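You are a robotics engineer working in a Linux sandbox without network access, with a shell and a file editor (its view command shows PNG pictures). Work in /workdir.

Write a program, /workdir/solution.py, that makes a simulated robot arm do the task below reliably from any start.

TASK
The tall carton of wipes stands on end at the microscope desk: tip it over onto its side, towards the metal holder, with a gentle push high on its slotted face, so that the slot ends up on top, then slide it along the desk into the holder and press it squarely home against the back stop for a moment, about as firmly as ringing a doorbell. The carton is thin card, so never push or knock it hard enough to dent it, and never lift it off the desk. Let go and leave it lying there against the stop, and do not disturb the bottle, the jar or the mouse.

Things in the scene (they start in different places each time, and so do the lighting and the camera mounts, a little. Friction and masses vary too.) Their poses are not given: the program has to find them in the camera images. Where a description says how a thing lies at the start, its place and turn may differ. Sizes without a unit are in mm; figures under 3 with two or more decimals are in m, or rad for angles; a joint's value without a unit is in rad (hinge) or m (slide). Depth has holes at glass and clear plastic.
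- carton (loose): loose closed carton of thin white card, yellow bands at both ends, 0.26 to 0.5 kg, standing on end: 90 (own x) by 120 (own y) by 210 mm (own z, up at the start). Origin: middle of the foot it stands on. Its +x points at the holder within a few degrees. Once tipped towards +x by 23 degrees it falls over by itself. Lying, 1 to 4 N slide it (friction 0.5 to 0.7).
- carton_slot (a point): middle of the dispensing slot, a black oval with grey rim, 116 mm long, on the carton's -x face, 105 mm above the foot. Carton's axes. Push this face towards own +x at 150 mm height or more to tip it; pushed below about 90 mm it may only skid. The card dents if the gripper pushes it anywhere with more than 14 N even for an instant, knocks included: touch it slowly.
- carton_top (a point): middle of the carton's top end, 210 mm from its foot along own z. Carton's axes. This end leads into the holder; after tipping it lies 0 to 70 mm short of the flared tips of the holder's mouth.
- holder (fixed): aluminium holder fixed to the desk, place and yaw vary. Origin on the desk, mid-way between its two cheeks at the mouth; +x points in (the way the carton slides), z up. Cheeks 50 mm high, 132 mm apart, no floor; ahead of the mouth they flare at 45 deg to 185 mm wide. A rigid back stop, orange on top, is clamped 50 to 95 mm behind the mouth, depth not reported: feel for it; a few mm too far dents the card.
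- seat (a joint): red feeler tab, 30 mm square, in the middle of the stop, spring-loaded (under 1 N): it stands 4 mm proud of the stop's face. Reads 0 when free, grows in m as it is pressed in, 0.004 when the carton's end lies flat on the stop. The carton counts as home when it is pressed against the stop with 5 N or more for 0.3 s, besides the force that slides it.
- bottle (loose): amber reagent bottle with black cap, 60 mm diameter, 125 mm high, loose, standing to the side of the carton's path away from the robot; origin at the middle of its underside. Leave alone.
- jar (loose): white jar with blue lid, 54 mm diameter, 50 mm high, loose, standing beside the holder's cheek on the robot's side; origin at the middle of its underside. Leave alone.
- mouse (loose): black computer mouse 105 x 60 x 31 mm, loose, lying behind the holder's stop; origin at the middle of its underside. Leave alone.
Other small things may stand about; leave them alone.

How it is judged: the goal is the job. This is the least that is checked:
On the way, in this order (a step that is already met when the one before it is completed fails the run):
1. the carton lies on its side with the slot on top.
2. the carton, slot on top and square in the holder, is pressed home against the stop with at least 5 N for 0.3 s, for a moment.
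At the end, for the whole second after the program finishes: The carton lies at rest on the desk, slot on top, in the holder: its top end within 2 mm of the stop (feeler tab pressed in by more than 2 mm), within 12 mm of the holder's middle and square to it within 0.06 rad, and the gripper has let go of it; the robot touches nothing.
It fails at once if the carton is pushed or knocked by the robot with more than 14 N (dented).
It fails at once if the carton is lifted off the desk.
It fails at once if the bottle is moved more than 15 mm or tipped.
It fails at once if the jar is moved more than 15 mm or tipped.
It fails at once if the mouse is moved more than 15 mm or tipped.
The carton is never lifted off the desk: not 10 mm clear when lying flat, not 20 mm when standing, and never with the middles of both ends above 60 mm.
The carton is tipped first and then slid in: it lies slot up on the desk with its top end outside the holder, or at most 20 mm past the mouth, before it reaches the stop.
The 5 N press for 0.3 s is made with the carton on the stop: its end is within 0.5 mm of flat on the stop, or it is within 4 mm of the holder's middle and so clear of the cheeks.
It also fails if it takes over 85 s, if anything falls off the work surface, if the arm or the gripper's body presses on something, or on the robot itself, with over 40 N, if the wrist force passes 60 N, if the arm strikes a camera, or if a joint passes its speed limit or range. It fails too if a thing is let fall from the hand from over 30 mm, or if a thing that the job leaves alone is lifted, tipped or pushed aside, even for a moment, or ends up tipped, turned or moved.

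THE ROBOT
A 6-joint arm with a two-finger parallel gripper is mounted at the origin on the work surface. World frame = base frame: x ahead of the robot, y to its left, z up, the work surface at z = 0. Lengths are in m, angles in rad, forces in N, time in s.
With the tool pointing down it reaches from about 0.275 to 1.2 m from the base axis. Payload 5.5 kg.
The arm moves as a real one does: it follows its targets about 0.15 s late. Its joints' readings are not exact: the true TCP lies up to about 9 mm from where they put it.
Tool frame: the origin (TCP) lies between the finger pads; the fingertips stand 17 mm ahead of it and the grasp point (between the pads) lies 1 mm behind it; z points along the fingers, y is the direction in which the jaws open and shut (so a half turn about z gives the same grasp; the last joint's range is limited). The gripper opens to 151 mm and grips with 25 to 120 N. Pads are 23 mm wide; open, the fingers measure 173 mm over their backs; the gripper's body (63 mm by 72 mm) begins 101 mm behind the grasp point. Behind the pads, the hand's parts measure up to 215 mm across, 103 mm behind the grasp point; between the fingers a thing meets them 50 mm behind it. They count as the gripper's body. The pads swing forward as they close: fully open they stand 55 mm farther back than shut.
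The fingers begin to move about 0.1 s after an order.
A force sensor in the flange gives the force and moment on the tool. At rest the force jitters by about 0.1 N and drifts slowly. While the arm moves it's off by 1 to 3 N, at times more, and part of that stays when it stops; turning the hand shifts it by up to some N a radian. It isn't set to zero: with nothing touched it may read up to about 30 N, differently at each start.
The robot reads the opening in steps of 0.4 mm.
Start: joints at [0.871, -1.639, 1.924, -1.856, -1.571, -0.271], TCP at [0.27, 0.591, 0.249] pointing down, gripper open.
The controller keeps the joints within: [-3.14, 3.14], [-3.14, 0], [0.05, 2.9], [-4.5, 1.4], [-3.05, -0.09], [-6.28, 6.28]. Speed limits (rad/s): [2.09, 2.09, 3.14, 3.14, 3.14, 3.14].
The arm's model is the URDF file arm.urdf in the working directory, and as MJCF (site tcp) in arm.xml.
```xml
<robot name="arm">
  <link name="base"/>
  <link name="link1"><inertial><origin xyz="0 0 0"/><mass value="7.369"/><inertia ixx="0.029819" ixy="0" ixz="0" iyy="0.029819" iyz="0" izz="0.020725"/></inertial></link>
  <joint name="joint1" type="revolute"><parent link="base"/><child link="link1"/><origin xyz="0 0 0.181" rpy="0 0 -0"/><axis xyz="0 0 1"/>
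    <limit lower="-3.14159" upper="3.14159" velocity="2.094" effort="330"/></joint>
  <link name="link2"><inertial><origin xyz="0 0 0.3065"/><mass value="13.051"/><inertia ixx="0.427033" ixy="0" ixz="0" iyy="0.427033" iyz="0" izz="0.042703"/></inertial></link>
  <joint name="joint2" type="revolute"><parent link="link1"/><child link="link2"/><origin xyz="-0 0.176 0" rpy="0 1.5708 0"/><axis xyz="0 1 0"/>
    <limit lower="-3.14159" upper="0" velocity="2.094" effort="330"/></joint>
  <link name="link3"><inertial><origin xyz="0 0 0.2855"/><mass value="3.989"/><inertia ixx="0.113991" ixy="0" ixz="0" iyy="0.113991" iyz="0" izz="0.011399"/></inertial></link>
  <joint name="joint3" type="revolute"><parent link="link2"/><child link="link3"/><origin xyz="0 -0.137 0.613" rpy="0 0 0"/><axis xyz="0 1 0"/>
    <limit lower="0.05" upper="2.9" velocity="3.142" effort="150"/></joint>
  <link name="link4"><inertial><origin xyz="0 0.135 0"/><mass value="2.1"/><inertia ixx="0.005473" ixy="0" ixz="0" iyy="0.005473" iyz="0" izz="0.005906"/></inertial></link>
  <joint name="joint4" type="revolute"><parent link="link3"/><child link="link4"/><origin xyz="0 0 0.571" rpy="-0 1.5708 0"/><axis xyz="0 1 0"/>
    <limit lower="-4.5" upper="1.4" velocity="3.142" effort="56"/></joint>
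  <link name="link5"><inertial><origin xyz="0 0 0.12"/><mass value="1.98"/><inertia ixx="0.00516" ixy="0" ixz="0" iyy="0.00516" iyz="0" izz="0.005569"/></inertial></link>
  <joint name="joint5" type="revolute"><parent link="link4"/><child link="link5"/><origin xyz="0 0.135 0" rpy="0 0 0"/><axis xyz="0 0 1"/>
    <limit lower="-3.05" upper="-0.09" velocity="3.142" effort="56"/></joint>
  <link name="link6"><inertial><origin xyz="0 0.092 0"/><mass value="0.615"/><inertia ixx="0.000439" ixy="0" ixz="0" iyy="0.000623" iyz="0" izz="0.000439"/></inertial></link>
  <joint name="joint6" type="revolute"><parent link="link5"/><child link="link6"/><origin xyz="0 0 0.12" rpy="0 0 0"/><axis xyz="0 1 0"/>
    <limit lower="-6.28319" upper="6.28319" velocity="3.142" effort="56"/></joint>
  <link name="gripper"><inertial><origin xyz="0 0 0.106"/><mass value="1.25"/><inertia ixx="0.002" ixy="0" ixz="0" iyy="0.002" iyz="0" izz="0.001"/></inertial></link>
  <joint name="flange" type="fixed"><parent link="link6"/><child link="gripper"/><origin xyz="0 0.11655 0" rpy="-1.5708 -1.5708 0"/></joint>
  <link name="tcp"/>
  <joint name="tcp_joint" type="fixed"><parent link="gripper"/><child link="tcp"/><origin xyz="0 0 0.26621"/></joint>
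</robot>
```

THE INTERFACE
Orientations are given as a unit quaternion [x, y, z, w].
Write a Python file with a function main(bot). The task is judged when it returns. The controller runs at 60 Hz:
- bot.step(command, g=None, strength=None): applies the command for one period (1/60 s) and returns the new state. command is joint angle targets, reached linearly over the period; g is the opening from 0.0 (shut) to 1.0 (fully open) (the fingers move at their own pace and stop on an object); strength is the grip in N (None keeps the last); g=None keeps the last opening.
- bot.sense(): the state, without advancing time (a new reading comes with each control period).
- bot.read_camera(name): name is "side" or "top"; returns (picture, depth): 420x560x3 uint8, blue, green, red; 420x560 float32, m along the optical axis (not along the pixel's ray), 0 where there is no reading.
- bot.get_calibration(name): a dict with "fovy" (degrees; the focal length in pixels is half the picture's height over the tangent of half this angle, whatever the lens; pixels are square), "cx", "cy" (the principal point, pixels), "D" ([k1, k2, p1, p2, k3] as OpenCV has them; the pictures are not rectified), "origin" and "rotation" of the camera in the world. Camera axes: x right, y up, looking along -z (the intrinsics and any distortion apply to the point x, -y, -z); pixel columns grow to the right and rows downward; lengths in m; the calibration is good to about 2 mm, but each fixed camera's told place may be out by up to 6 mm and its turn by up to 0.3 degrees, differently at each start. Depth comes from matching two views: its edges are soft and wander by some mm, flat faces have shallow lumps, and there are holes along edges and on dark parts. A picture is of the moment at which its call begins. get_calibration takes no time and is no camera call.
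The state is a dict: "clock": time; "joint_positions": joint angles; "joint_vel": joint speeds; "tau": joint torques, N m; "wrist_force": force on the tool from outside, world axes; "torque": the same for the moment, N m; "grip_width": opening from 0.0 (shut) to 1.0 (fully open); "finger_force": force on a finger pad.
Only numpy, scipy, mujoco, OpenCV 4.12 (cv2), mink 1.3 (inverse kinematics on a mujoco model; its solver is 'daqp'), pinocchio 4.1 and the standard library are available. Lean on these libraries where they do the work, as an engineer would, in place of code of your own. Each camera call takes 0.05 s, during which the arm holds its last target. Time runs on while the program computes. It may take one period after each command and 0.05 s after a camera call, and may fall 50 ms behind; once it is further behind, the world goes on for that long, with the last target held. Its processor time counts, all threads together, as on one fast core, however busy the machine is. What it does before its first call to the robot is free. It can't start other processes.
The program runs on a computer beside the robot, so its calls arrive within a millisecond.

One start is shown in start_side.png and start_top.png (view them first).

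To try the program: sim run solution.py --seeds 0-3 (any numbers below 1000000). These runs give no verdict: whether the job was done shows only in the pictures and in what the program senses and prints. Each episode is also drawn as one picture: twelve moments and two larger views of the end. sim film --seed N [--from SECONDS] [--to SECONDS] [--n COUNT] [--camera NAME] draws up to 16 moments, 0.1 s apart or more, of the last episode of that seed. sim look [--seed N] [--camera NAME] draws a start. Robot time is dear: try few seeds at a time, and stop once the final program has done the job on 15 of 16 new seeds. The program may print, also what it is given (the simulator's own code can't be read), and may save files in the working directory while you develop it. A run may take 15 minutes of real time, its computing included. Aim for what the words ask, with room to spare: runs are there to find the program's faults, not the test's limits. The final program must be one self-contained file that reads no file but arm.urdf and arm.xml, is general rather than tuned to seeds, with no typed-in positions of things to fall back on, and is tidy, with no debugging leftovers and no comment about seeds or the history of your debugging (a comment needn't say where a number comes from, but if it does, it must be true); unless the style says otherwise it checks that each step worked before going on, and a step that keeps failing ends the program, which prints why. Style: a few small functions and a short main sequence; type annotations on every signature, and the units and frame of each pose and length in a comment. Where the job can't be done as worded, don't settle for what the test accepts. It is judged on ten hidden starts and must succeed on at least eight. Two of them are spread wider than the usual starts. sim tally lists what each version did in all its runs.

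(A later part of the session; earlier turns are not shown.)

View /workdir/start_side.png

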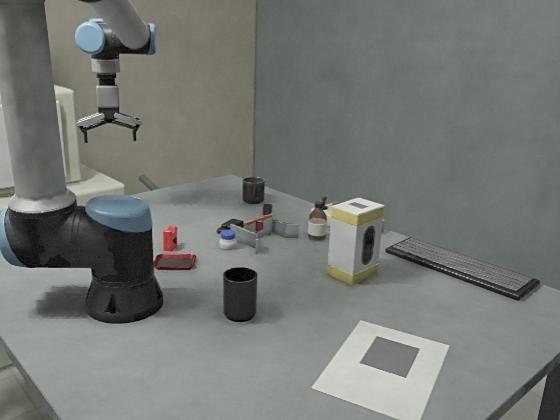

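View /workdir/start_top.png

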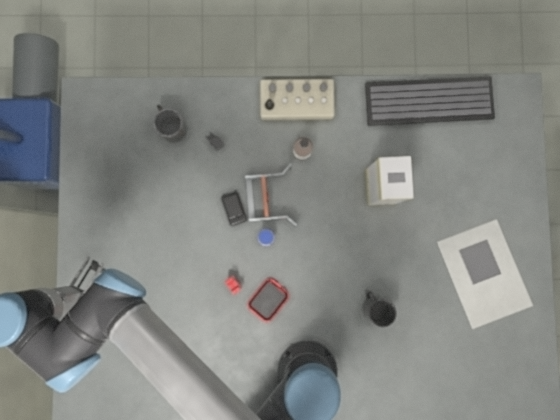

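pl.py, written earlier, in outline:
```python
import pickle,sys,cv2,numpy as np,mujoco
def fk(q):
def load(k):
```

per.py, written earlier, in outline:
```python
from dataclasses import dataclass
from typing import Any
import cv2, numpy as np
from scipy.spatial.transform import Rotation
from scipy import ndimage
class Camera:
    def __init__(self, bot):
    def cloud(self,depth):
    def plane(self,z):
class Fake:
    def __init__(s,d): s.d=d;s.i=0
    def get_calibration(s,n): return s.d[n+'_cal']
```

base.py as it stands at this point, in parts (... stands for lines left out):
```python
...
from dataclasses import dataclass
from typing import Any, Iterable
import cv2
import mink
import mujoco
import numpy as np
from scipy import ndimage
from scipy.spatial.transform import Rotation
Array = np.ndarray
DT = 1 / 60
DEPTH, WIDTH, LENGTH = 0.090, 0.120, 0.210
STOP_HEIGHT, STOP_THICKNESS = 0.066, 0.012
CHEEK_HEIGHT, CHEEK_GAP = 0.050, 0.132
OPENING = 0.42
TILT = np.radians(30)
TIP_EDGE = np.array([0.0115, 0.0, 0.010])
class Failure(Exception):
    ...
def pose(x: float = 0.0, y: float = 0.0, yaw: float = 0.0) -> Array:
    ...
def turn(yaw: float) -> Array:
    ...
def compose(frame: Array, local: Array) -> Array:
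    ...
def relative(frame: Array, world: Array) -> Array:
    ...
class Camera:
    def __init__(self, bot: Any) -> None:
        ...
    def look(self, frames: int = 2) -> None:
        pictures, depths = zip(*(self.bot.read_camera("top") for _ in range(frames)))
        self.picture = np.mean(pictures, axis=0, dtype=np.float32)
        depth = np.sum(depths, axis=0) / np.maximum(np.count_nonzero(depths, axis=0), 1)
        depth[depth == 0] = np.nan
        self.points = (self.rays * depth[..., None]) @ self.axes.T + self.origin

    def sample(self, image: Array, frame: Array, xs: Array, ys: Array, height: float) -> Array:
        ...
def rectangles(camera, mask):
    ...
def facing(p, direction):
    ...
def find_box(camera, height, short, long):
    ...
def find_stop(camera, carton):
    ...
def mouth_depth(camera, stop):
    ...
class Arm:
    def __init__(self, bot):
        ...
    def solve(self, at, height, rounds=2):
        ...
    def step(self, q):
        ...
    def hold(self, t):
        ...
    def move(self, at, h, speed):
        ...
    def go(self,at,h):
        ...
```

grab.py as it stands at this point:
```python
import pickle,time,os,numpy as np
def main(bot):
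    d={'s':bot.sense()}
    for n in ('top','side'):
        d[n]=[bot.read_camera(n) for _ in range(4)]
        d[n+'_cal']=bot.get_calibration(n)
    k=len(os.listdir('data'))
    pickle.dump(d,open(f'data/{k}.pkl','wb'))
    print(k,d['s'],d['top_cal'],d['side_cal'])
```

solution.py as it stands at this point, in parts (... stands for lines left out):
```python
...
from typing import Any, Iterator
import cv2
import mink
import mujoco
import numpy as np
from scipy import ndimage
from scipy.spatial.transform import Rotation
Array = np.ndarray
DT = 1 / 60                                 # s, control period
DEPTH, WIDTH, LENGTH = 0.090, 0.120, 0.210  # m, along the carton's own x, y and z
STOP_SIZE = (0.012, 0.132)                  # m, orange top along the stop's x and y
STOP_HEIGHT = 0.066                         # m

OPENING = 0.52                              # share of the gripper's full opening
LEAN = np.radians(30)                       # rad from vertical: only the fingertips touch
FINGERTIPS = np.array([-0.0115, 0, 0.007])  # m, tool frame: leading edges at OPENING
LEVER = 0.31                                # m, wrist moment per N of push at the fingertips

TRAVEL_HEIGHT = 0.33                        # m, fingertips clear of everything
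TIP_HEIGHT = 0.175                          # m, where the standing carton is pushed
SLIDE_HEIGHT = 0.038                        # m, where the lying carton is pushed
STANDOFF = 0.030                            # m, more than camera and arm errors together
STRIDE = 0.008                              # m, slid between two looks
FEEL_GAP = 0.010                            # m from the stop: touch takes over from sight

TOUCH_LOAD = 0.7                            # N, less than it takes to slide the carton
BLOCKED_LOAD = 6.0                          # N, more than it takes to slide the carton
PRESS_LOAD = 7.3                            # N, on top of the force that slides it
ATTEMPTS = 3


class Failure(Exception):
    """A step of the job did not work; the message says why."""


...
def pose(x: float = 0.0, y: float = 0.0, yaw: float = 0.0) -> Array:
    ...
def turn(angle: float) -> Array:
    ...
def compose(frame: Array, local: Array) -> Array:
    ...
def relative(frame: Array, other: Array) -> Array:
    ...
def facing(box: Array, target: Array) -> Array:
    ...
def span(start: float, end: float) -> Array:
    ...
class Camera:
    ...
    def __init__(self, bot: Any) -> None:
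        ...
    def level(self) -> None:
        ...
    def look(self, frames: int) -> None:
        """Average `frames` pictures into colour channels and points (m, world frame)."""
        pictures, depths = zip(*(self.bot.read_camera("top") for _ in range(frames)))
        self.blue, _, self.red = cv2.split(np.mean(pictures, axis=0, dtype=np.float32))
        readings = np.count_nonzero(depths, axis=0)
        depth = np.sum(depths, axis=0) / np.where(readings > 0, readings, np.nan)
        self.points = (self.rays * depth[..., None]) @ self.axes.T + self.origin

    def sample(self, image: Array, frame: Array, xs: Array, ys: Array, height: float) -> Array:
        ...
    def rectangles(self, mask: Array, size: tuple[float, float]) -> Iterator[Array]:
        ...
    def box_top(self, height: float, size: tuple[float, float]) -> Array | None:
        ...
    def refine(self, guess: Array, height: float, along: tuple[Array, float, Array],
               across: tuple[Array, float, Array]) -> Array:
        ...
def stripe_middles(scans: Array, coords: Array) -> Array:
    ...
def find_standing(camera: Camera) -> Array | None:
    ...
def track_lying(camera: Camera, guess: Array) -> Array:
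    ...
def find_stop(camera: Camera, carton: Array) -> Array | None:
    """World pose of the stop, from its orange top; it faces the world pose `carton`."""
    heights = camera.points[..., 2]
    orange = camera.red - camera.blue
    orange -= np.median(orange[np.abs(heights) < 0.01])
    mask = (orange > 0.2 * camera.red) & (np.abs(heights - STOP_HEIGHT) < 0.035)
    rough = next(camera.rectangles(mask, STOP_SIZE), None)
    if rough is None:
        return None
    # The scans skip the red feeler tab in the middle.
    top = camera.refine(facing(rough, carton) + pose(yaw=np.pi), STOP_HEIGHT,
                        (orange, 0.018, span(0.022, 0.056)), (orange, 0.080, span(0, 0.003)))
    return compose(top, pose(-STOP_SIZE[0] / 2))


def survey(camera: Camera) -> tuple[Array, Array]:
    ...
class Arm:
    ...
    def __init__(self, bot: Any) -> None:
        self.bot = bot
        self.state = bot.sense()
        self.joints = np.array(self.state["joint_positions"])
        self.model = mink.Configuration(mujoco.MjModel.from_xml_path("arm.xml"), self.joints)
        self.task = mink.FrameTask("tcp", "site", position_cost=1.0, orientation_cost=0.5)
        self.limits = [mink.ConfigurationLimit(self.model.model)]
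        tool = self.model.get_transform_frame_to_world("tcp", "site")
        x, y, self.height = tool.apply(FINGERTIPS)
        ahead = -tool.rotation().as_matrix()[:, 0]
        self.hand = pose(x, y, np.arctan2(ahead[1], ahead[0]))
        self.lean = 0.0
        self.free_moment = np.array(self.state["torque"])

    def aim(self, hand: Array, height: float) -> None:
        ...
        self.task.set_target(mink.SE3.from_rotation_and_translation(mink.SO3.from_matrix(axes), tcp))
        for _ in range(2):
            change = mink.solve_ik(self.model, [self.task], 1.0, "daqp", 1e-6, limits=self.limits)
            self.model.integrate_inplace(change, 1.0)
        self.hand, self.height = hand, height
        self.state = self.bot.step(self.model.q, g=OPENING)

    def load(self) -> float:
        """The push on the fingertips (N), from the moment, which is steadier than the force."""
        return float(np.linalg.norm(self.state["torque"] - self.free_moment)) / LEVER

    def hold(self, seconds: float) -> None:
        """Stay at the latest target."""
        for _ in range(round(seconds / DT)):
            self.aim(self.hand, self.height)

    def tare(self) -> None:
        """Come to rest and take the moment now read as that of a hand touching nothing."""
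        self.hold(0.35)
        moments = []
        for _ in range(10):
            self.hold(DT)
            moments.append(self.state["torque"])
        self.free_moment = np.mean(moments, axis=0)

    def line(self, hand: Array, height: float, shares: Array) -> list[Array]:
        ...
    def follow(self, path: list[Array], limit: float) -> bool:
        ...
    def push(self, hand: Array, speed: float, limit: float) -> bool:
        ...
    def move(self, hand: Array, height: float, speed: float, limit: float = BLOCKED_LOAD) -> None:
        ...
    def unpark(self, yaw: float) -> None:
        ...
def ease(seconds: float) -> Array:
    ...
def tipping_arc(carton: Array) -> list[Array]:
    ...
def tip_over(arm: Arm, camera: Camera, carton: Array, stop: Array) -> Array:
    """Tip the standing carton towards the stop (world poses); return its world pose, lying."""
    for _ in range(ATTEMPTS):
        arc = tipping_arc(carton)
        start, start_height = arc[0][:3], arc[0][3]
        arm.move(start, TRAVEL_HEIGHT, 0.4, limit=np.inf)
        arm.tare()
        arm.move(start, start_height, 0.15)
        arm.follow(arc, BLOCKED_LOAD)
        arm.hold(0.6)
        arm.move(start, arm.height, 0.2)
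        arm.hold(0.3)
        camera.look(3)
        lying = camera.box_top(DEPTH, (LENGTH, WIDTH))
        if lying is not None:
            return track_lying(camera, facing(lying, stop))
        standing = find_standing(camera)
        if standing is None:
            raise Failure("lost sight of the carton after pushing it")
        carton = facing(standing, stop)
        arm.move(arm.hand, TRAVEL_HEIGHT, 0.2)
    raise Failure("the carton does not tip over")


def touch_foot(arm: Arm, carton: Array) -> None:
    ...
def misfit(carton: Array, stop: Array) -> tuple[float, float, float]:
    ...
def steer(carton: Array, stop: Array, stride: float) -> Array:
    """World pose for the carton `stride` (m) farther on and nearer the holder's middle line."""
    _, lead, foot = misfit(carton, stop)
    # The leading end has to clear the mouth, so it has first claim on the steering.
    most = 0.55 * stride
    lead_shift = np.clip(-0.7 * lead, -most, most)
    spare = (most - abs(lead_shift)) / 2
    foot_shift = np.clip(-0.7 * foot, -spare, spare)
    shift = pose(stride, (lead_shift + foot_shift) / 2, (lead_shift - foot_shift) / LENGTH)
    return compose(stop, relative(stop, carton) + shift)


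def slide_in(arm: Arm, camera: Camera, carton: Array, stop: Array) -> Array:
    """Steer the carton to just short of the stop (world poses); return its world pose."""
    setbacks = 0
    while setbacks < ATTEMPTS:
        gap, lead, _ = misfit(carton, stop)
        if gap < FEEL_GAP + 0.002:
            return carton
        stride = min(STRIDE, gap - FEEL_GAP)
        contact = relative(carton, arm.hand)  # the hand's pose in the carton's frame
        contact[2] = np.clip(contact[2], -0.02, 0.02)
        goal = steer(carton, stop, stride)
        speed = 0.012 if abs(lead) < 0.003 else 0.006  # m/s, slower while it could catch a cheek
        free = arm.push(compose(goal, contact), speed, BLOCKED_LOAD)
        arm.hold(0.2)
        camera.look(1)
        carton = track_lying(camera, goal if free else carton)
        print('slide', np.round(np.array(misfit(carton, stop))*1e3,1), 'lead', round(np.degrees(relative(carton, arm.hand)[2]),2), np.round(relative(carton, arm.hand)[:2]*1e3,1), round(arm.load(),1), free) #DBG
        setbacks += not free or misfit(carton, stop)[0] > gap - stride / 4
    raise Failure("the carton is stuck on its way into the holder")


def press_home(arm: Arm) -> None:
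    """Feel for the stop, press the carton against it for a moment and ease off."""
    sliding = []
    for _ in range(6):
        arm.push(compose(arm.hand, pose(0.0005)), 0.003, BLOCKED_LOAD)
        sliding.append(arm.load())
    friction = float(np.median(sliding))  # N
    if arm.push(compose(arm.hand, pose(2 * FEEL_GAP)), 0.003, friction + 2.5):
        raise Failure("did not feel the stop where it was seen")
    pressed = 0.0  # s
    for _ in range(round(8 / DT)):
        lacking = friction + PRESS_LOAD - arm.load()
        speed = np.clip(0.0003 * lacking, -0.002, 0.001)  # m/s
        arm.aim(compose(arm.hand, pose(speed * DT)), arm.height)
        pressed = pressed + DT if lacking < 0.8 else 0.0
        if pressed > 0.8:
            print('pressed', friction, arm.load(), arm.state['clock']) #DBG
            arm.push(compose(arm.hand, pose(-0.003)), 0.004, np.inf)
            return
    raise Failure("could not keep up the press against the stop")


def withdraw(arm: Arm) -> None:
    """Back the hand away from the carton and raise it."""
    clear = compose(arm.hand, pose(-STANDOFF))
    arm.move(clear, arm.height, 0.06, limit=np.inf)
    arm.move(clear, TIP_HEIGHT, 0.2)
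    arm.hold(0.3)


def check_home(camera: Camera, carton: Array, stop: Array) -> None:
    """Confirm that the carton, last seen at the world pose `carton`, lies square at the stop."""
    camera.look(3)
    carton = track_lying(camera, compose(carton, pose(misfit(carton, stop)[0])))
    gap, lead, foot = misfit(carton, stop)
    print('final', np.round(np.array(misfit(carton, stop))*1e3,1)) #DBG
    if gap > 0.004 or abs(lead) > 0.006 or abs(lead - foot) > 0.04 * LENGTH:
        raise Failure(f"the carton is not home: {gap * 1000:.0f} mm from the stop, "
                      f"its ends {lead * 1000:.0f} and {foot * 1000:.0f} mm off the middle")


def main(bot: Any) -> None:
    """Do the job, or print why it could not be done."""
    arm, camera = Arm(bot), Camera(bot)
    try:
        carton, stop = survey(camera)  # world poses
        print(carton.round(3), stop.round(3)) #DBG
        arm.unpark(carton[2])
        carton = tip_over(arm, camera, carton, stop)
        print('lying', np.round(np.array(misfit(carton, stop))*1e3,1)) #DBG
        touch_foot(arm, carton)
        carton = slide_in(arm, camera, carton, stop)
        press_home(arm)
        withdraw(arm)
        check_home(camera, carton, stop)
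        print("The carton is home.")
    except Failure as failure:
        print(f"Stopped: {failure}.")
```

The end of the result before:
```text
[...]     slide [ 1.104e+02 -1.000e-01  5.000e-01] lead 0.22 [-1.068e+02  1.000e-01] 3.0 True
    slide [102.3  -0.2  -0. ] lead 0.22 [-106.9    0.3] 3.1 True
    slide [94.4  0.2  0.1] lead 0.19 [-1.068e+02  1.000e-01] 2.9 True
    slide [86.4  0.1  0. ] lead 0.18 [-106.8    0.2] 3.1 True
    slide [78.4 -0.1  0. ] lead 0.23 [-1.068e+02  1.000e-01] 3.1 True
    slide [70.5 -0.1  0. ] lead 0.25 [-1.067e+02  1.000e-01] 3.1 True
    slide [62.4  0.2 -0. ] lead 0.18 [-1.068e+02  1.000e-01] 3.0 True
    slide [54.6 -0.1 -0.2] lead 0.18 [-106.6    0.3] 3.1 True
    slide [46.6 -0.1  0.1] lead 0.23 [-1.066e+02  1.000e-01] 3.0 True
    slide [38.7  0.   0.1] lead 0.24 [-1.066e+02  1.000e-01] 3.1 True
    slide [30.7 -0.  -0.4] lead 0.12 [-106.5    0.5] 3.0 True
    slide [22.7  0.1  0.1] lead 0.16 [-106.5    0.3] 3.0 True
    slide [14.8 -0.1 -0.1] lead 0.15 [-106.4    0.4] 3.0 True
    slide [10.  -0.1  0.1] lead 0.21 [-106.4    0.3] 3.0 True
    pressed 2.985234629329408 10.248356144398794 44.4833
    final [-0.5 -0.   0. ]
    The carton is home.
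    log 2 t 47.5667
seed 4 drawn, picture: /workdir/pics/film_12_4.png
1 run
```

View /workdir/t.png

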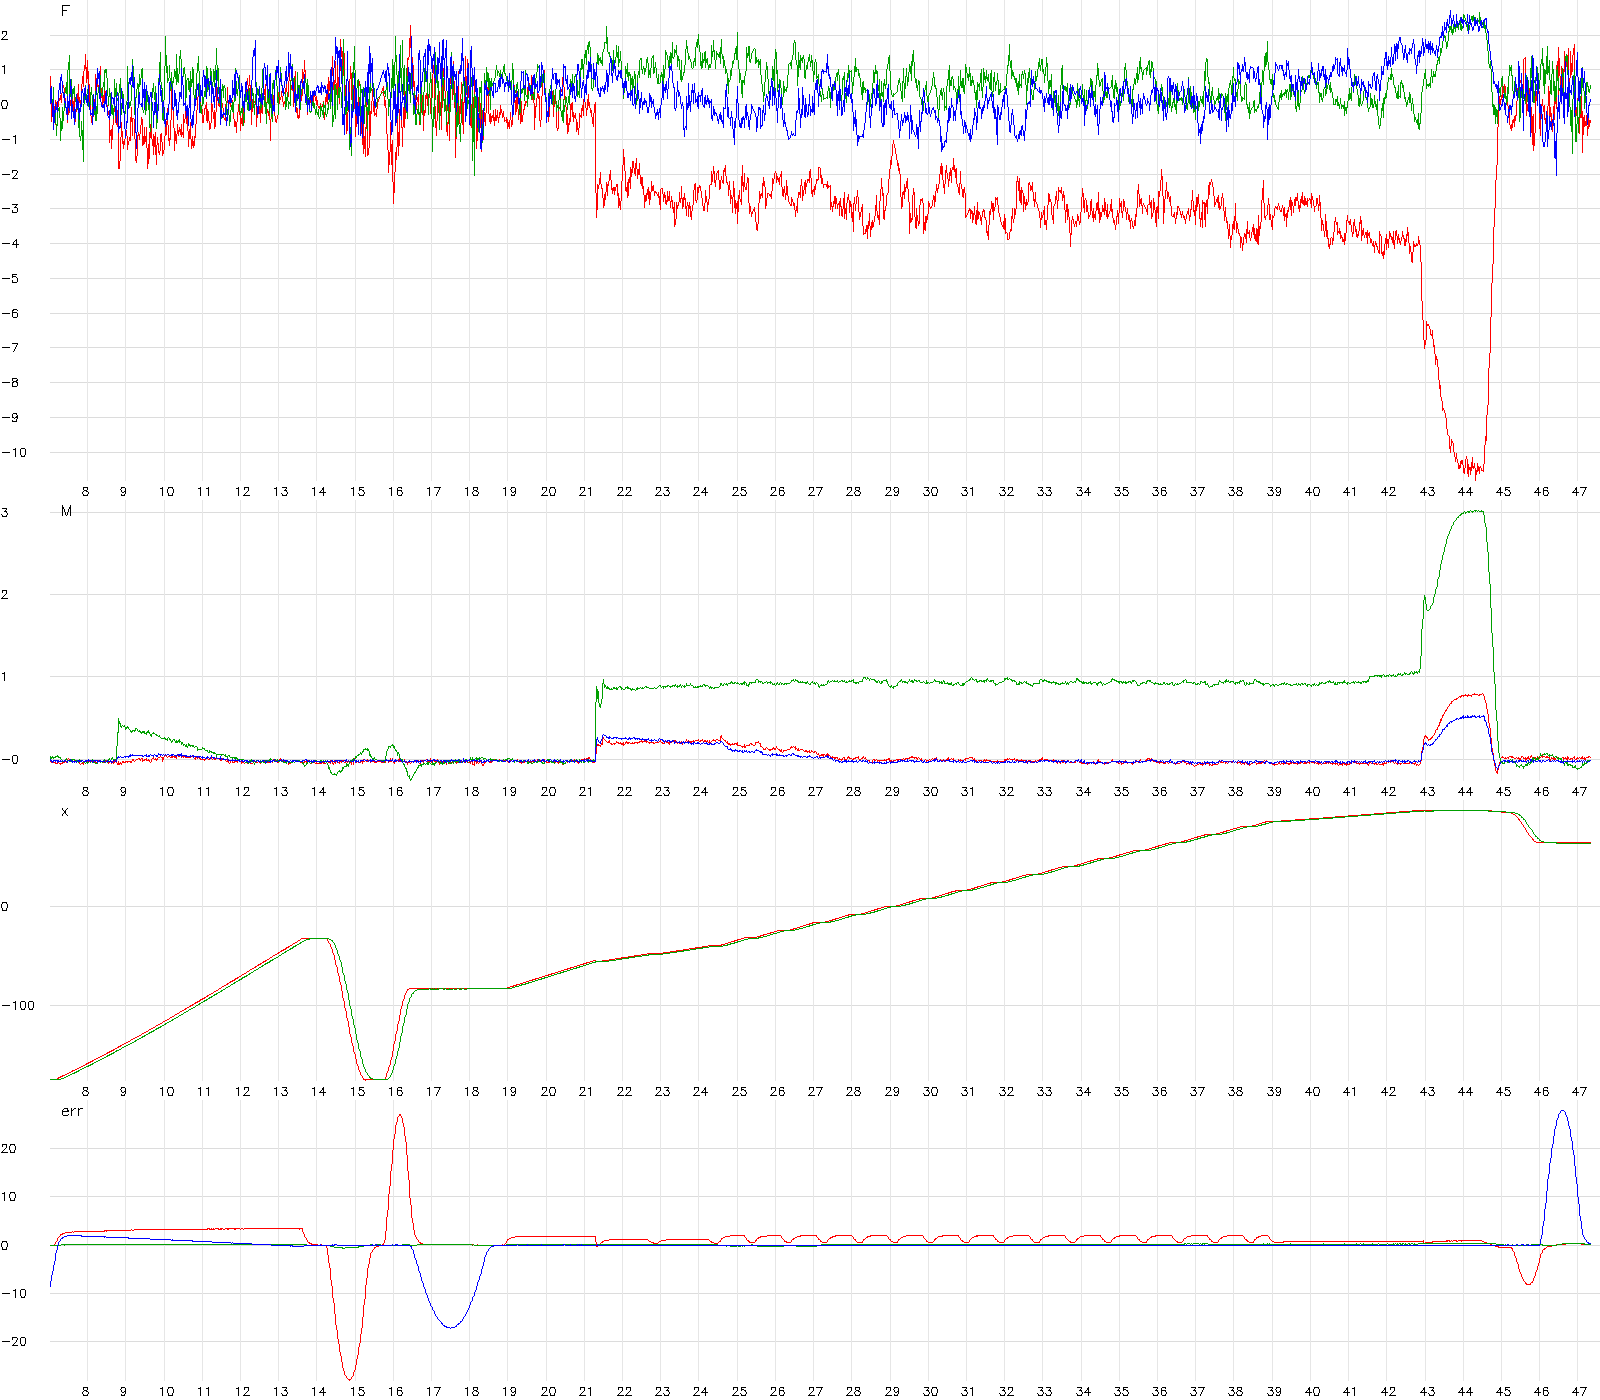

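```bash
cd /workdir; sed -i '1a import numpy as _n; _n.set_printoptions(suppress=True)' rec.py; cat src.py rec.py > dev.py; sim run dev.py --seeds 5-7 | awk '/slide/{n++; if(n>4)next} /lying/{n=0} {print}'
cat > t6.py <<'E'
from pl import *
np.set_printoptions(precision=2,suppress=True,linewidth=170)
A=[];b=[]
for k in sys.argv[1:]:
    d,t,F,M,pc,pm=load(k)
    my=np.convolve(M[:,1],np.ones(20)/20,'same');i=np.argmax(np.where(t>22,my,-9))
    j=i+np.argmax(M[i:,1]<my[i]-1.);pr=slice(j-50,j-15);af=slice(j+25,j+45);be=slice(j-330,j-230)
    f=F[pr].mean(0)-F[af].mean(0);m=M[pr].mean(0)-M[af].mean(0)
    print(k,'press-after',f,m,'press-slide',F[pr].mean(0)-F[be].mean(0),M[pr].mean(0)-M[be].mean(0),'pred Fx',(m[1]+.206*f[2])/.333)
E
python3 t6.py 2 3 4 5
```

View /workdir/pics/film_12_4.png

```text
seed 5: ran (46.77 s, 0.07 s of it while the program computed)
  peaks (forces smoothed over 0.04 s; joint_speed as a share of its limit): {'wrist_N': 8.8, 'joint_speed': 0.59}
  printed:
    [ 0.452 -0.092  1.44 ] [0.485 0.285 7.763]
    lying [124.2 -13.   -4. ]
    slide [116.5 -10.1  -4.2] lead 0.38 [-106.1    0.1] 2.2 True
    slide [108.4  -6.3  -4.4] lead 0.49 [-106.2    0.3] 2.5 True
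    slide [100.4  -1.4  -3.9] lead 0.47 [-106.2   -0.1] 2.4 True
    slide [92.6 -0.  -2.6] lead 0.26 [-106.     0.3] 2.3 True
    pressed 2.516947039743619 9.836140956445297 42.3167
    final [-0.9 -0.1 -0.4]
    The carton is home.
    log 4 t 45.4
seed 6: ran (49.11 s, 0.07 s of it while the program computed)
  peaks (forces smoothed over 0.04 s; joint_speed as a share of its limit): {'wrist_N': 9.17, 'joint_speed': 0.48}
  printed:
    [ 0.538 -0.108  1.535] [0.564 0.302 7.804]
    lying [156.1   4.9   1.1]
    slide [148.5   2.4   0.6] lead -0.25 [-108.4    0. ] 1.6 True
    slide [140.7   0.3   1.2] lead 0.13 [-108.2   -0.9] 1.7 True
    slide [132.7   0.2  -0.9] lead -0.27 [-108.2    0.4] 1.6 True
    slide [124.8  -0.5   0.4] lead 0.07 [-108.2   -0.3] 1.6 True
    pressed 1.5823112560064976 8.83759069372904 44.65
    final [-1.  -0.1 -0.2]
    The carton is home.
    log 5 t 47.7333
seed 7: ran (44.93 s, 0.14 s of it while the program computed)
  peaks (forces smoothed over 0.04 s; joint_speed as a share of its limit): {'wrist_N': 7.98, 'joint_speed': 0.6}
  printed:
    [ 0.429 -0.22   1.492] [0.464 0.15  7.752]
    lying [116.5   3.2  -1.8]
    slide [108.8   0.7  -1.4] lead -0.12 [-106.3    0.7] 1.9 True
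    slide [100.9   0.6   0.1] lead -0.1 [-106.2    0.2] 1.9 True
    slide [92.9  0.1 -0.1] lead -0.12 [-106.2    0.3] 1.8 True
    slide [85.  -0.3 -0.1] lead -0.03 [-106.1    0.4] 1.8 True
    pressed 1.919943136184013 9.22871602217249 40.3833
    final [-0.7 -0.   0.3]
    The carton is home.
    log 3 t 43.4833
seed 5 drawn, picture: /workdir/pics/film_15_5.png
seed 6 drawn, picture: /workdir/pics/film_15_6.png
seed 7 drawn, picture: /workdir/pics/film_15_7.png
3 run
2 press-after [-10.22   1.83   2.22] [0.76 3.04 0.54] press-slide [-7.26  2.    1.5 ] [0.83 2.09 0.54] pred Fx 10.517640399431006
3 press-after [-7.2   1.66 -1.  ] [0.65 2.74 0.38] press-slide [-5.78  1.52  0.25] [0.64 2.12 0.38] pred Fx 7.60362764423425
4 press-after [-8.82 -1.21  0.52] [-0.21  2.98  0.02] press-slide [-5.83 -1.1  -0.02] [-0.18  2.24  0.02] pred Fx 9.283840842197932
5 press-after [-9.61  0.66  1.3 ] [0.26 2.73 0.27] press-slide [-7.28 -0.5   0.91] [0.23 2.21 0.29] pred Fx 9.003017817068292
```

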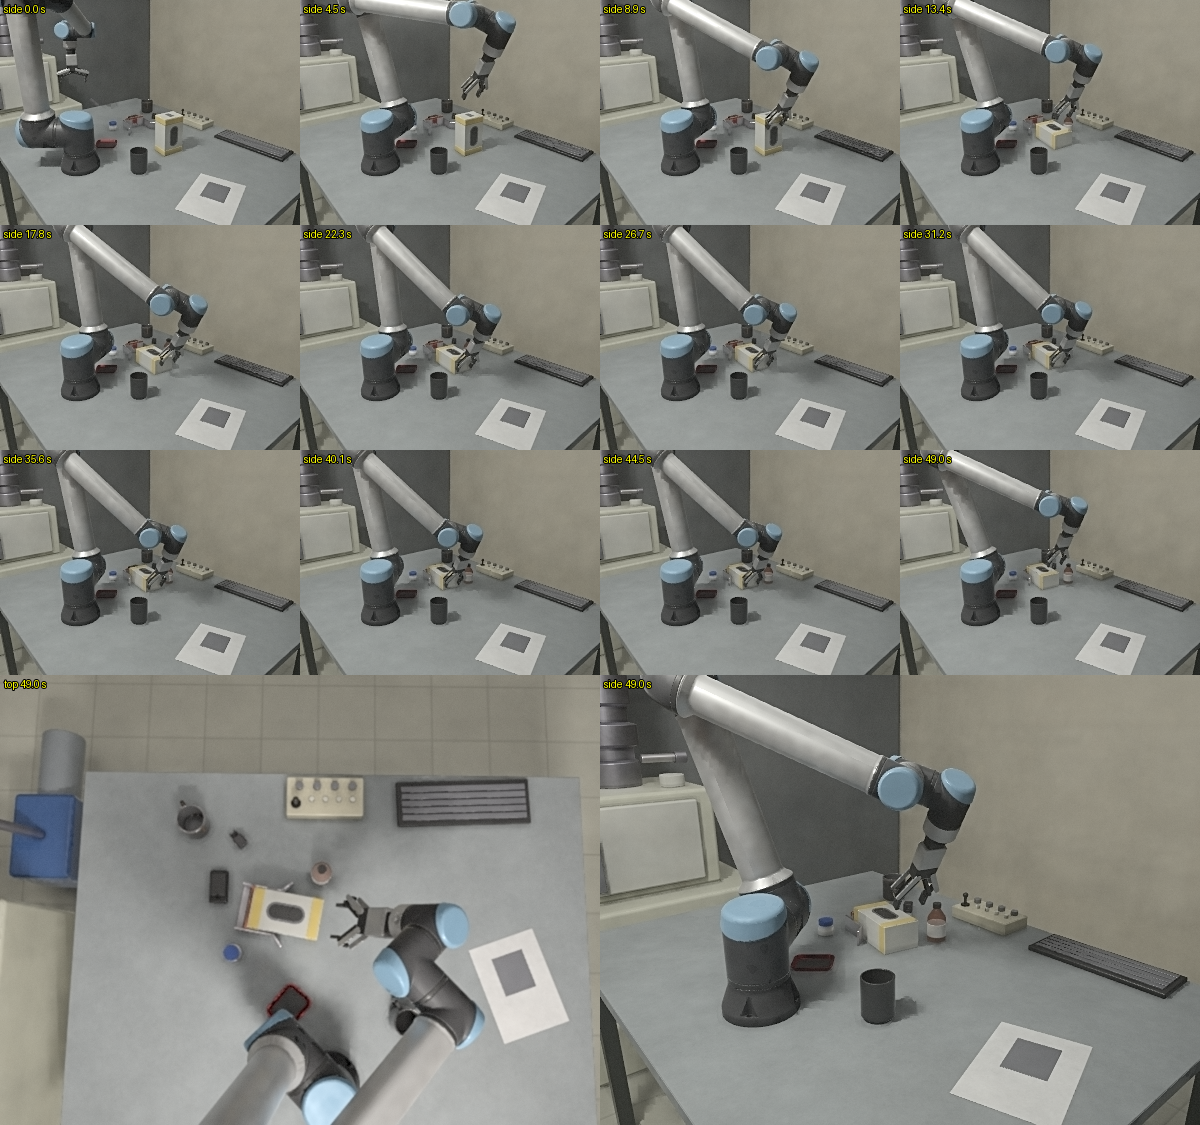

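```bash
cd /workdir; python3 - <<'E'
s=open('src.py').read()
def rep(a,b):
    global s
    assert s.count(a)==1,a
    s=s.replace(a,b)
rep("LEVER = 0.31                                # m, wrist moment per N of push at the fingertips",
    "REACH = 0.39                                # m, tool z: from the sensor to the fingertips")
rep("self.blue, _, self.red = cv2.split(np.mean(pictures, axis=0, dtype=np.float32))",
    "picture = np.mean(pictures, axis=0, dtype=np.float32)\n        self.blue, self.green, self.red = cv2.split(picture)")
rep('''    orange = camera.red - camera.blue
    orange -= np.median(orange[np.abs(heights) < 0.01])
    mask = (orange > 0.2 * camera.red) & (np.abs(heights - STOP_HEIGHT) < 0.035)
''','''    redness = 1 - camera.green / np.maximum(camera.red, 1)  # high for orange, low for yellow
    redness -= np.median(redness[np.abs(heights) < 0.01])
    mask = (redness > 0.12) & (np.abs(heights - STOP_HEIGHT) < 0.035)
''')
rep('''    # The scans skip the red feeler tab in the middle.
''','''    orange = camera.red - camera.blue
    # The scans skip the red feeler tab in the middle.
''')
rep('''        self.free_moment = np.array(self.state["torque"])
''','''        self.zero = np.zeros(6)  # the sensor's force (N) and moment (N m) in free air, world axes
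''')
rep('''    def load(self) -> float:
        """The push on the fingertips (N), from the moment, which is steadier than the force."""
        return float(np.linalg.norm(self.state["torque"] - self.free_moment)) / LEVER
''','''    def wrench(self) -> Array:
        """Force (N) and moment (N m) on the tool since the last tare, world axes."""
        return np.append(self.state["wrist_force"], self.state["torque"]) - self.zero

    def load(self) -> float:
        """Rough push on the fingertips (N), from the moment alone: it is steady in motion."""
        return float(np.linalg.norm(self.wrench()[3:]) / (REACH * np.cos(LEAN)))

    def thrust(self) -> float:
        """Forward push (N), from the moment across the tool and the force along it."""
        force, moment = np.split(self.wrench(), 2)
        ahead = np.append(turn(self.hand[2])[:, 0], 0)
        tool = np.sin(LEAN) * ahead - [0, 0, np.cos(LEAN)]
        return float(-ahead @ (np.cross(moment, tool) / REACH + (force @ tool) * tool))
''')
rep('''take the moment now read as that of a hand touching nothing."""
        self.hold(0.35)
        moments = []
        for _ in range(10):
            self.hold(DT)
            moments.append(self.state["torque"])
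        self.free_moment = np.mean(moments, axis=0)
''','''zero the sensor; the hand must touch nothing."""
        self.hold(0.35)
        readings = []
        for _ in range(10):
            self.hold(DT)
            readings.append(self.wrench())
        self.zero += np.mean(readings, axis=0)
''')
rep("arm.move(start, arm.height, 0.2)\n","arm.move(start, arm.height, 0.2, limit=np.inf)\n")
a=s.index("def press_home");b=s.index("def withdraw")
s=s[:a]+'''def feel_for_stop(arm: Arm) -> float:
    """Creep on until the carton meets the stop; return the thrust (N) that slid it."""
    sliding = []
    for _ in range(12):
        if not arm.push(compose(arm.hand, pose(0.0003)), 0.003, BLOCKED_LOAD):
            raise Failure("the carton is blocked short of the stop")
        sliding.append((arm.thrust(), arm.load()))
    thrust, load = np.mean(sliding, axis=0)
    if arm.push(compose(arm.hand, pose(1.5 * FEEL_GAP)), 0.003, load + STOP_LOAD):
        raise Failure("did not feel the stop where it was seen")
    return float(thrust)


def press(arm: Arm, thrust: float) -> None:
    """Build up to `thrust` (N), keep it up for a moment and ease off."""
    held = 0.0  # s
    for _ in range(round(8 / DT)):
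        lacking = thrust - arm.thrust()
        speed = np.clip(0.0003 * lacking, -0.002, 0.001)  # m/s
        arm.aim(compose(arm.hand, pose(speed * DT)), arm.height)
        held = held + DT if lacking < 0.8 else 0.0
        if held > PRESS_TIME:
            break
    print('pressed', round(thrust - PRESS_LOAD,2), round(arm.thrust(),2), round(arm.load(),2), arm.wrench().round(2)) #DBG
    arm.push(compose(arm.hand, pose(-0.003)), 0.004, np.inf)
    if held <= PRESS_TIME:
        raise Failure("could not keep up the press against the stop")


'''+s[b:]
rep("        press_home(arm)\n","        press(arm, feel_for_stop(arm) + PRESS_LOAD)\n")
rep('''PRESS_LOAD = 7.3                            # N, on top of the force that slides it
''','''STOP_LOAD = 2.2                             # N over sliding, more than the feeler tab gives
PRESS_LOAD = 7.3                            # N over sliding, for the press
PRESS_TIME = 0.8                            # s
''')
open('src.py','w').write(s)
E
cat > t7.py <<'E'
from src import *
from per import Fake
import pickle,pl,glob
for k in range(8):
    d=pickle.load(open(f'data/{k}.pkl','rb'));c=Camera(Fake(d));ca,st=survey(c)
    h=c.points[...,2];r=1-c.green/np.maximum(c.red,1);r-=np.median(r[np.abs(h)<.01])
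    print(k,relative(st,ca).round(4),[len(list(c.rectangles((r>th)&(np.abs(h-STOP_HEIGHT)<.035),STOP_SIZE))) for th in (.04,.06,.08,.1,.12,.14,.16,.18,.2,.22)])
for k in (2,3,4,5):
    d,t,F,M,pc,pm=pl.load(k)
    i=np.searchsorted(t,17.5);i+=np.argmax(pc[i:,2]<pc[i:,2].min()+.0005)+35;z=M[i-10:i].mean(0)
    l=np.linalg.norm(M[i:]-z,axis=1)/.338;j=np.argmax(l>.7);print(j,l[:j-2].max().round(2),l[j-2:j+8].round(2))
    T=[f[2:] for f in d['fr'] if f[1]=='top']
    class B:
        i=-1
        def get_calibration(s,n): return d['top_cal']
        def read_camera(s,n): s.i+=1;return T[s.i]
    c=Camera(B());ca,st=survey(c);c.look(3);p=track_lying(c,facing(c.box_top(DEPTH,(LENGTH,WIDTH)),st))
    print(c.sample(c.blue,p,span(-.03,.03)[:,None],np.array([-.045,0,.045]),DEPTH).mean(0),[np.abs(relative(p,track_lying(c,compose(p,e)))*[1e3,1e3,57]).max().round(2) for e in (pose(.009),pose(-.009),pose(0,.01),pose(.005,.005,.06))])
E
python3 t7.py
```

```text
0 [-0.3922  0.0008  0.0102] [1, 1, 1, 1, 1, 1, 1, 1, 1, 1]
1 [-0.3901 -0.0041 -0.0037] [1, 1, 1, 1, 1, 1, 1, 1, 1, 1]
2 [-0.3869  0.0013  0.0155] [1, 1, 1, 1, 1, 1, 1, 1, 1, 1]
3 [-0.3796  0.0012  0.0278] [1, 1, 1, 1, 1, 1, 1, 1, 1, 1]
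4 [-0.4036  0.0073  0.0316] [0, 1, 1, 1, 1, 1, 1, 1, 1, 1]
5 [-0.372  -0.0035  0.0242] [1, 1, 1, 1, 1, 1, 1, 1, 1, 0]
6 [-0.4114  0.0064  0.013 ] [1, 1, 1, 1, 1, 1, 1, 1, 0, 0]
7 [-0.3782 -0.0018 -0.0403] [1, 1, 1, 1, 1, 1, 1, 1, 1, 1]
143 0.19 [0.06 0.04 1.59 2.79 2.68 2.43 2.66 2.38 2.14 2.06]
[194.92072  86.92288 198.93541] [np.float64(0.01), np.float64(0.0), np.float64(0.0), np.float64(0.0)]
150 0.12 [0.05 0.28 1.99 1.82 1.5  1.35 1.57 1.38 1.08 0.91]
[181.64906  66.71288 176.07814] [np.float64(0.0), np.float64(0.0), np.float64(0.0), np.float64(0.0)]
151 0.38 [0.25 0.51 2.37 2.33 2.08 1.83 2.05 1.83 1.55 1.41]
[195.87999  72.3667  196.60715] [np.float64(0.0), np.float64(0.0), np.float64(0.0), np.float64(0.0)]
139 0.19 [0.08 0.04 1.06 1.38 1.36 1.16 1.37 1.25 0.91 0.77]
[147.8729    67.669846 149.01811 ] [np.float64(0.0), np.float64(0.0), np.float64(0.0), np.float64(0.0)]
```

```bash
cd /workdir; sed -i 's/TOUCH_LOAD = 0.7  /TOUCH_LOAD = 0.75 /' src.py
cat > st1.py <<'E'

_steer=steer;_n=[0]
def steer(carton,stop,stride):
    _n[0]+=1
    return _steer(carton,compose(stop,pose(0,.03)) if _n[0]<=3 else stop,stride)
E
cat > st2.py <<'E'

_steer=steer
def steer(carton,stop,stride):
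    return _steer(carton,compose(stop,pose(0,.012)),stride)
E
cat src.py st1.py rec.py > dev.py; sim run dev.py --seeds 4 | awk '/slide/{n++; if(n>12)next} {print}';cat src.py st2.py rec.py > dev.py; sim run dev.py --seeds 7
```

```text
seed 4: stopped at 21.42 s: the program stopped with an error, or used up its computing time (21.42 s)
  peaks (forces smoothed over 0.04 s; joint_speed as a share of its limit): {'wrist_N': 2.1, 'joint_speed': 0.61}
  printed:
    Traceback (most recent call last):
      File "/workdir/dev.py", line 497, in main
        try: _main(r)
             ~~~~~^^^
      File "/workdir/dev.py", line 471, in main
        carton = slide_in(arm, camera, carton, stop)
      File "/workdir/dev.py", line 402, in slide_in
        goal = steer(carton, stop, stride)
      File "/workdir/dev.py", line 481, in steer
        _n[0]+=1
        ~~^^^
    TypeError: 'module' object is not subscriptable
    [ 0.444 -0.159  1.434] [0.519 0.237 7.686]
    lying [149.3  12.1   5.3]
    log 6 t 21.4167
seed 4 drawn, picture: /workdir/pics/film_16_4.png
1 run
seed 7: ran (34.52 s, 0.05 s of it while the program computed)
  peaks (forces smoothed over 0.04 s; joint_speed as a share of its limit): {'wrist_N': 6.15, 'joint_speed': 0.6}
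  printed:
    [ 0.429 -0.22   1.492] [0.464 0.15  7.752]
    lying [116.5   3.2  -1.8]
    slide [108.6   6.9  -2.1] lead 0.09 [-106.6    0.3] 1.7 True
    slide [100.7  10.7  -1.6] lead 0.07 [-106.6    0.2] 1.7 True
    slide [92.8 12.   0. ] lead -0.07 [-106.5    0.4] 1.7 True
    slide [84.8 12.3  2.3] lead -0.15 [-106.5    0.3] 1.7 True
    slide [76.8 11.6  4.2] lead -0.03 [-106.4    0.4] 1.7 True
    slide [68.8 12.4  6.5] lead -0.12 [-106.4    0.2] 1.7 True
    slide [66.8 12.4  7.2] lead -0.12 [-106.     0.1] 5.2 False
    slide [66.8 12.3  6.8] lead -0.21 [-105.9    0.5] 5.1 False
    slide [66.8 12.   6.7] lead -0.16 [-105.9    0.6] 5.1 False
    Stopped: the carton is stuck on its way into the holder.
    log 7 t 33.1667
seed 7 drawn, picture: /workdir/pics/film_17_7.png
1 run
```

```bash
cd /workdir; sed -i 's/_n\b/_cnt/g' st1.py; cat src.py st1.py rec.py > dev.py; sim run dev.py --seeds 4 | awk '/slide/{n++; if(n>14)next} {print}'
```

```text
seed 4: ran (53.56 s, 0.11 s of it while the program computed)
  peaks (forces smoothed over 0.04 s; joint_speed as a share of its limit): {'wrist_N': 10.87, 'joint_speed': 0.61}
  printed:
    [ 0.444 -0.159  1.434] [0.519 0.237 7.686]
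    lying [149.3  12.1   5.3]
    slide [141.8  14.6   4.9] lead 0.4 [-107.5    0.4] 2.8 True
    slide [133.9  19.3   5.1] lead 0.38 [-107.5    0.2] 2.9 True
    slide [126.   23.6   4.9] lead 0.36 [-107.5    0.4] 2.8 True
    slide [118.   20.3   5.1] lead 0.11 [-107.4    0.2] 2.8 True
    slide [110.   16.3   5.3] lead 0.06 [-107.4   -0. ] 2.7 True
    slide [102.   11.7   5.3] lead 0.08 [-107.2    0.1] 2.7 True
    slide [94.1  7.4  5.3] lead 0.08 [-107.1    0.1] 2.8 True
    slide [86.3  3.1  5.3] lead 0.06 [-107.   -0.] 2.7 True
    slide [78.3  0.7  4.4] lead 0.19 [-106.9   -0.2] 2.9 True
    slide [70.6 -0.1  2.4] lead 0.26 [-106.6   -0.1] 2.8 True
    slide [62.5 -0.1  0.5] lead 0.21 [-106.8    0.1] 2.8 True
    slide [54.5  0.2  0. ] lead 0.11 [-106.7    0.2] 2.9 True
    slide [46.6 -0.3 -0. ] lead 0.21 [-106.6    0.3] 2.8 True
    slide [38.6 -0.2 -0.1] lead 0.21 [-106.6    0.3] 2.8 True
    pressed 2.73 9.98 9.26 [ -4.01 -10.11   1.63  -2.81   1.28   0.52]
    final [-0.5  0.1  0.1]
    The carton is home.
    log 8 t 52.15
seed 4 drawn, picture: /workdir/pics/film_18_4.png
1 run
```

```bash
cd /workdir; grep -v '#DBG' src.py > solution.py; python3 - <<'E'
s=open('solution.py').read()
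def rep(a,b):
    global s
    assert s.count(a)==1,a
    s=s.replace(a,b)
rep('''    if gap > 0.004 or abs(lead) > 0.006 or abs(lead - foot) > 0.04 * LENGTH:
        raise Failure(f"the carton is not home: {gap * 1000:.0f} mm from the stop, "
                      f"its ends {lead * 1000:.0f} and {foot * 1000:.0f} mm off the middle")
''','''    place = (f"{gap * 1000:.1f} mm from the stop, "
             f"its ends {lead * 1000:.1f} and {foot * 1000:.1f} mm off the middle")
    if gap > 0.002 or abs(lead) > 0.004 or abs(lead - foot) > 0.03 * LENGTH:
        raise Failure(f"the carton is not home: {place}")
    print(f"The carton is home: {place}.")
''')
rep('''        print("The carton is home.")\n''','')
rep('''        press(arm, feel_for_stop(arm) + PRESS_LOAD)\n''','''        sliding = feel_for_stop(arm)  # N
        press(arm, sliding + PRESS_LOAD)
''')
rep("        gap, lead, _ = misfit(carton, stop)\n        if gap < FEEL_GAP + 0.002:\n            return carton\n",
"""        gap, lead, _ = misfit(carton, stop)
        if gap < FEEL_GAP + 0.002:
            print(f"Slid the carton in, {lead * 1000:.1f} mm off the middle.")
            return carton
""") if 0 else None
rep("        contact[2] = np.clip(contact[2], -0.02, 0.02)\n","        contact[2] = np.clip(contact[2], -0.02, 0.02)  # rad: never turn far ahead of the carton\n")
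rep("        contact = relative(carton, arm.hand)  # the hand's pose in the carton's frame\n","        # Keeping the hand's pose in the carton's frame cancels camera and arm offsets.\n        contact = relative(carton, arm.hand)\n")
rep("        self.lean = 0.0\n","        self.lean = 0.0  # rad from vertical\n")
rep("    most = 0.55 * stride\n","    most = 0.55 * stride  # m; about the sharpest turn that keeps both fingertips on the carton\n")
open('solution.py','w').write(s)
E
awk 'length>101' solution.py; sed -n '/the job$/,$p' solution.py; sim run solution.py --seeds 100-103
```

```text
# ---------------------------------------------------------------- the job

def tipping_arc(carton: Array) -> list[Array]:
    """Hand path that follows the pushed spot as the carton (world pose) tips past its balance."""
    path = []
    for angle in np.radians(np.linspace(-11, 33, round(6.5 / DT))):
        ahead, height = turn(-angle) @ [-DEPTH, TIP_HEIGHT]  # m from the edge it tips about
        path.append(np.append(compose(carton, pose(DEPTH / 2 + ahead)), height))
    return path


def tip_over(arm: Arm, camera: Camera, carton: Array, stop: Array) -> Array:
    """Tip the standing carton towards the stop (world poses); return its world pose, lying."""
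    for _ in range(ATTEMPTS):
        arc = tipping_arc(carton)
        start, start_height = arc[0][:3], arc[0][3]
        arm.move(start, TRAVEL_HEIGHT, 0.4, limit=np.inf)
        arm.tare()
        arm.move(start, start_height, 0.15)
        arm.follow(arc, BLOCKED_LOAD)
        arm.hold(0.6)
        arm.move(start, arm.height, 0.2, limit=np.inf)
        arm.hold(0.3)
        camera.look(3)
        lying = camera.box_top(DEPTH, (LENGTH, WIDTH))
        if lying is not None:
            return track_lying(camera, facing(lying, stop))
        standing = find_standing(camera)
        if standing is None:
            raise Failure("lost sight of the carton after pushing it")
        carton = facing(standing, stop)
        arm.move(arm.hand, TRAVEL_HEIGHT, 0.2)
    raise Failure("the carton does not tip over")


def touch_foot(arm: Arm, carton: Array) -> None:
    """Lower the hand behind the lying carton (world pose) and close in until it touches."""
    behind = compose(carton, pose(-LENGTH / 2 - STANDOFF))
    arm.move(behind, arm.height, 0.2)
    arm.move(behind, SLIDE_HEIGHT, 0.12)
    arm.tare()
    if arm.push(compose(behind, pose(2 * STANDOFF)), 0.012, TOUCH_LOAD):
        raise Failure("did not feel the carton's foot where it was seen")


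def misfit(carton: Array, stop: Array) -> tuple[float, float, float]:
    """Gap to the stop and sideways offsets of the leading end and the foot (m, stop's frame)."""
    lead = relative(stop, compose(carton, pose(LENGTH / 2)))
    foot = relative(stop, compose(carton, pose(-LENGTH / 2)))
    return -lead[0], lead[1], foot[1]


def steer(carton: Array, stop: Array, stride: float) -> Array:
    """World pose for the carton `stride` (m) farther on and nearer the holder's middle line."""
    _, lead, foot = misfit(carton, stop)
    # The leading end has to clear the mouth, so it has first claim on the steering.
    most = 0.55 * stride  # m; about the sharpest turn that keeps both fingertips on the carton
    lead_shift = np.clip(-0.7 * lead, -most, most)
    spare = (most - abs(lead_shift)) / 2
    foot_shift = np.clip(-0.7 * foot, -spare, spare)
    shift = pose(stride, (lead_shift + foot_shift) / 2, (lead_shift - foot_shift) / LENGTH)
    return compose(stop, relative(stop, carton) + shift)


def slide_in(arm: Arm, camera: Camera, carton: Array, stop: Array) -> Array:
    """Steer the carton to just short of the stop (world poses); return its world pose."""
    setbacks = 0
    while setbacks < ATTEMPTS:
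        gap, lead, _ = misfit(carton, stop)
        if gap < FEEL_GAP + 0.002:
            return carton
        stride = min(STRIDE, gap - FEEL_GAP)
        # Keeping the hand's pose in the carton's frame cancels camera and arm offsets.
        contact = relative(carton, arm.hand)
        contact[2] = np.clip(contact[2], -0.02, 0.02)  # rad: never turn far ahead of the carton
        goal = steer(carton, stop, stride)
        speed = 0.012 if abs(lead) < 0.003 else 0.006  # m/s, slower while it could catch a cheek
        free = arm.push(compose(goal, contact), speed, BLOCKED_LOAD)
        arm.hold(0.2)
        camera.look(1)
        carton = track_lying(camera, goal if free else carton)
        setbacks += not free or misfit(carton, stop)[0] > gap - stride / 4
    raise Failure("the carton is stuck on its way into the holder")


def feel_for_stop(arm: Arm) -> float:
    """Creep on until the carton meets the stop; return the thrust (N) that slid it."""
    sliding = []
    for _ in range(12):
        if not arm.push(compose(arm.hand, pose(0.0003)), 0.003, BLOCKED_LOAD):
            raise Failure("the carton is blocked short of the stop")
        sliding.append((arm.thrust(), arm.load()))
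    thrust, load = np.mean(sliding, axis=0)
    if arm.push(compose(arm.hand, pose(1.5 * FEEL_GAP)), 0.003, load + STOP_LOAD):
        raise Failure("did not feel the stop where it was seen")
    return float(thrust)


def press(arm: Arm, thrust: float) -> None:
    """Build up to `thrust` (N), keep it up for a moment and ease off."""
    held = 0.0  # s
    for _ in range(round(8 / DT)):
        lacking = thrust - arm.thrust()
        speed = np.clip(0.0003 * lacking, -0.002, 0.001)  # m/s
        arm.aim(compose(arm.hand, pose(speed * DT)), arm.height)
        held = held + DT if lacking < 0.8 else 0.0
        if held > PRESS_TIME:
            break
    arm.push(compose(arm.hand, pose(-0.003)), 0.004, np.inf)
    if held <= PRESS_TIME:
        raise Failure("could not keep up the press against the stop")


def withdraw(arm: Arm) -> None:
    """Back the hand away from the carton and raise it."""
    clear = compose(arm.hand, pose(-STANDOFF))
    arm.move(clear, arm.height, 0.06, limit=np.inf)
    arm.move(clear, TIP_HEIGHT, 0.2)
    arm.hold(0.3)


def check_home(camera: Camera, carton: Array, stop: Array) -> None:
    """Confirm that the carton, last seen at the world pose `carton`, lies square at the stop."""
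    camera.look(3)
    carton = track_lying(camera, compose(carton, pose(misfit(carton, stop)[0])))
    gap, lead, foot = misfit(carton, stop)
    place = (f"{gap * 1000:.1f} mm from the stop, "
             f"its ends {lead * 1000:.1f} and {foot * 1000:.1f} mm off the middle")
    if gap > 0.002 or abs(lead) > 0.004 or abs(lead - foot) > 0.03 * LENGTH:
        raise Failure(f"the carton is not home: {place}")
    print(f"The carton is home: {place}.")


def main(bot: Any) -> None:
    """Do the job, or print why it could not be done."""
    arm, camera = Arm(bot), Camera(bot)
    try:
        carton, stop = survey(camera)  # world poses
        arm.unpark(carton[2])
        carton = tip_over(arm, camera, carton, stop)
        touch_foot(arm, carton)
        carton = slide_in(arm, camera, carton, stop)
        sliding = feel_for_stop(arm)  # N
        press(arm, sliding + PRESS_LOAD)
        withdraw(arm)
        check_home(camera, carton, stop)
    except Failure as failure:
        print(f"Stopped: {failure}.")
seed 100: ran (49.63 s)
  peaks (forces smoothed over 0.04 s; joint_speed as a share of its limit): {'wrist_N': 14.76, 'joint_speed': 0.6}
  printed:
    The carton is home: -1.0 mm from the stop, its ends -0.1 and 0.0 mm off the middle.
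seed 101: ran (46.45 s)
  peaks (forces smoothed over 0.04 s; joint_speed as a share of its limit): {'wrist_N': 9.19, 'joint_speed': 0.44}
  printed:
    The carton is home: -0.9 mm from the stop, its ends -0.5 and 0.7 mm off the middle.
seed 102: ran (50.97 s)
  peaks (forces smoothed over 0.04 s; joint_speed as a share of its limit): {'wrist_N': 9.07, 'joint_speed': 0.59}
  printed:
    The carton is home: -0.5 mm from the stop, its ends -0.0 and 0.2 mm off the middle.
seed 103: ran (51.07 s)
  peaks (forces smoothed over 0.04 s; joint_speed as a share of its limit): {'wrist_N': 8.55, 'joint_speed': 0.42}
  printed:
    The carton is home: -1.4 mm from the stop, its ends 0.2 and -0.3 mm off the middle.
seed 100 drawn, picture: /workdir/pics/film_22_100.png
seed 101 drawn, picture: /workdir/pics/film_22_101.png
seed 102 drawn, picture: /workdir/pics/film_22_102.png
seed 103 drawn, picture: /workdir/pics/film_22_103.png
4 run
```

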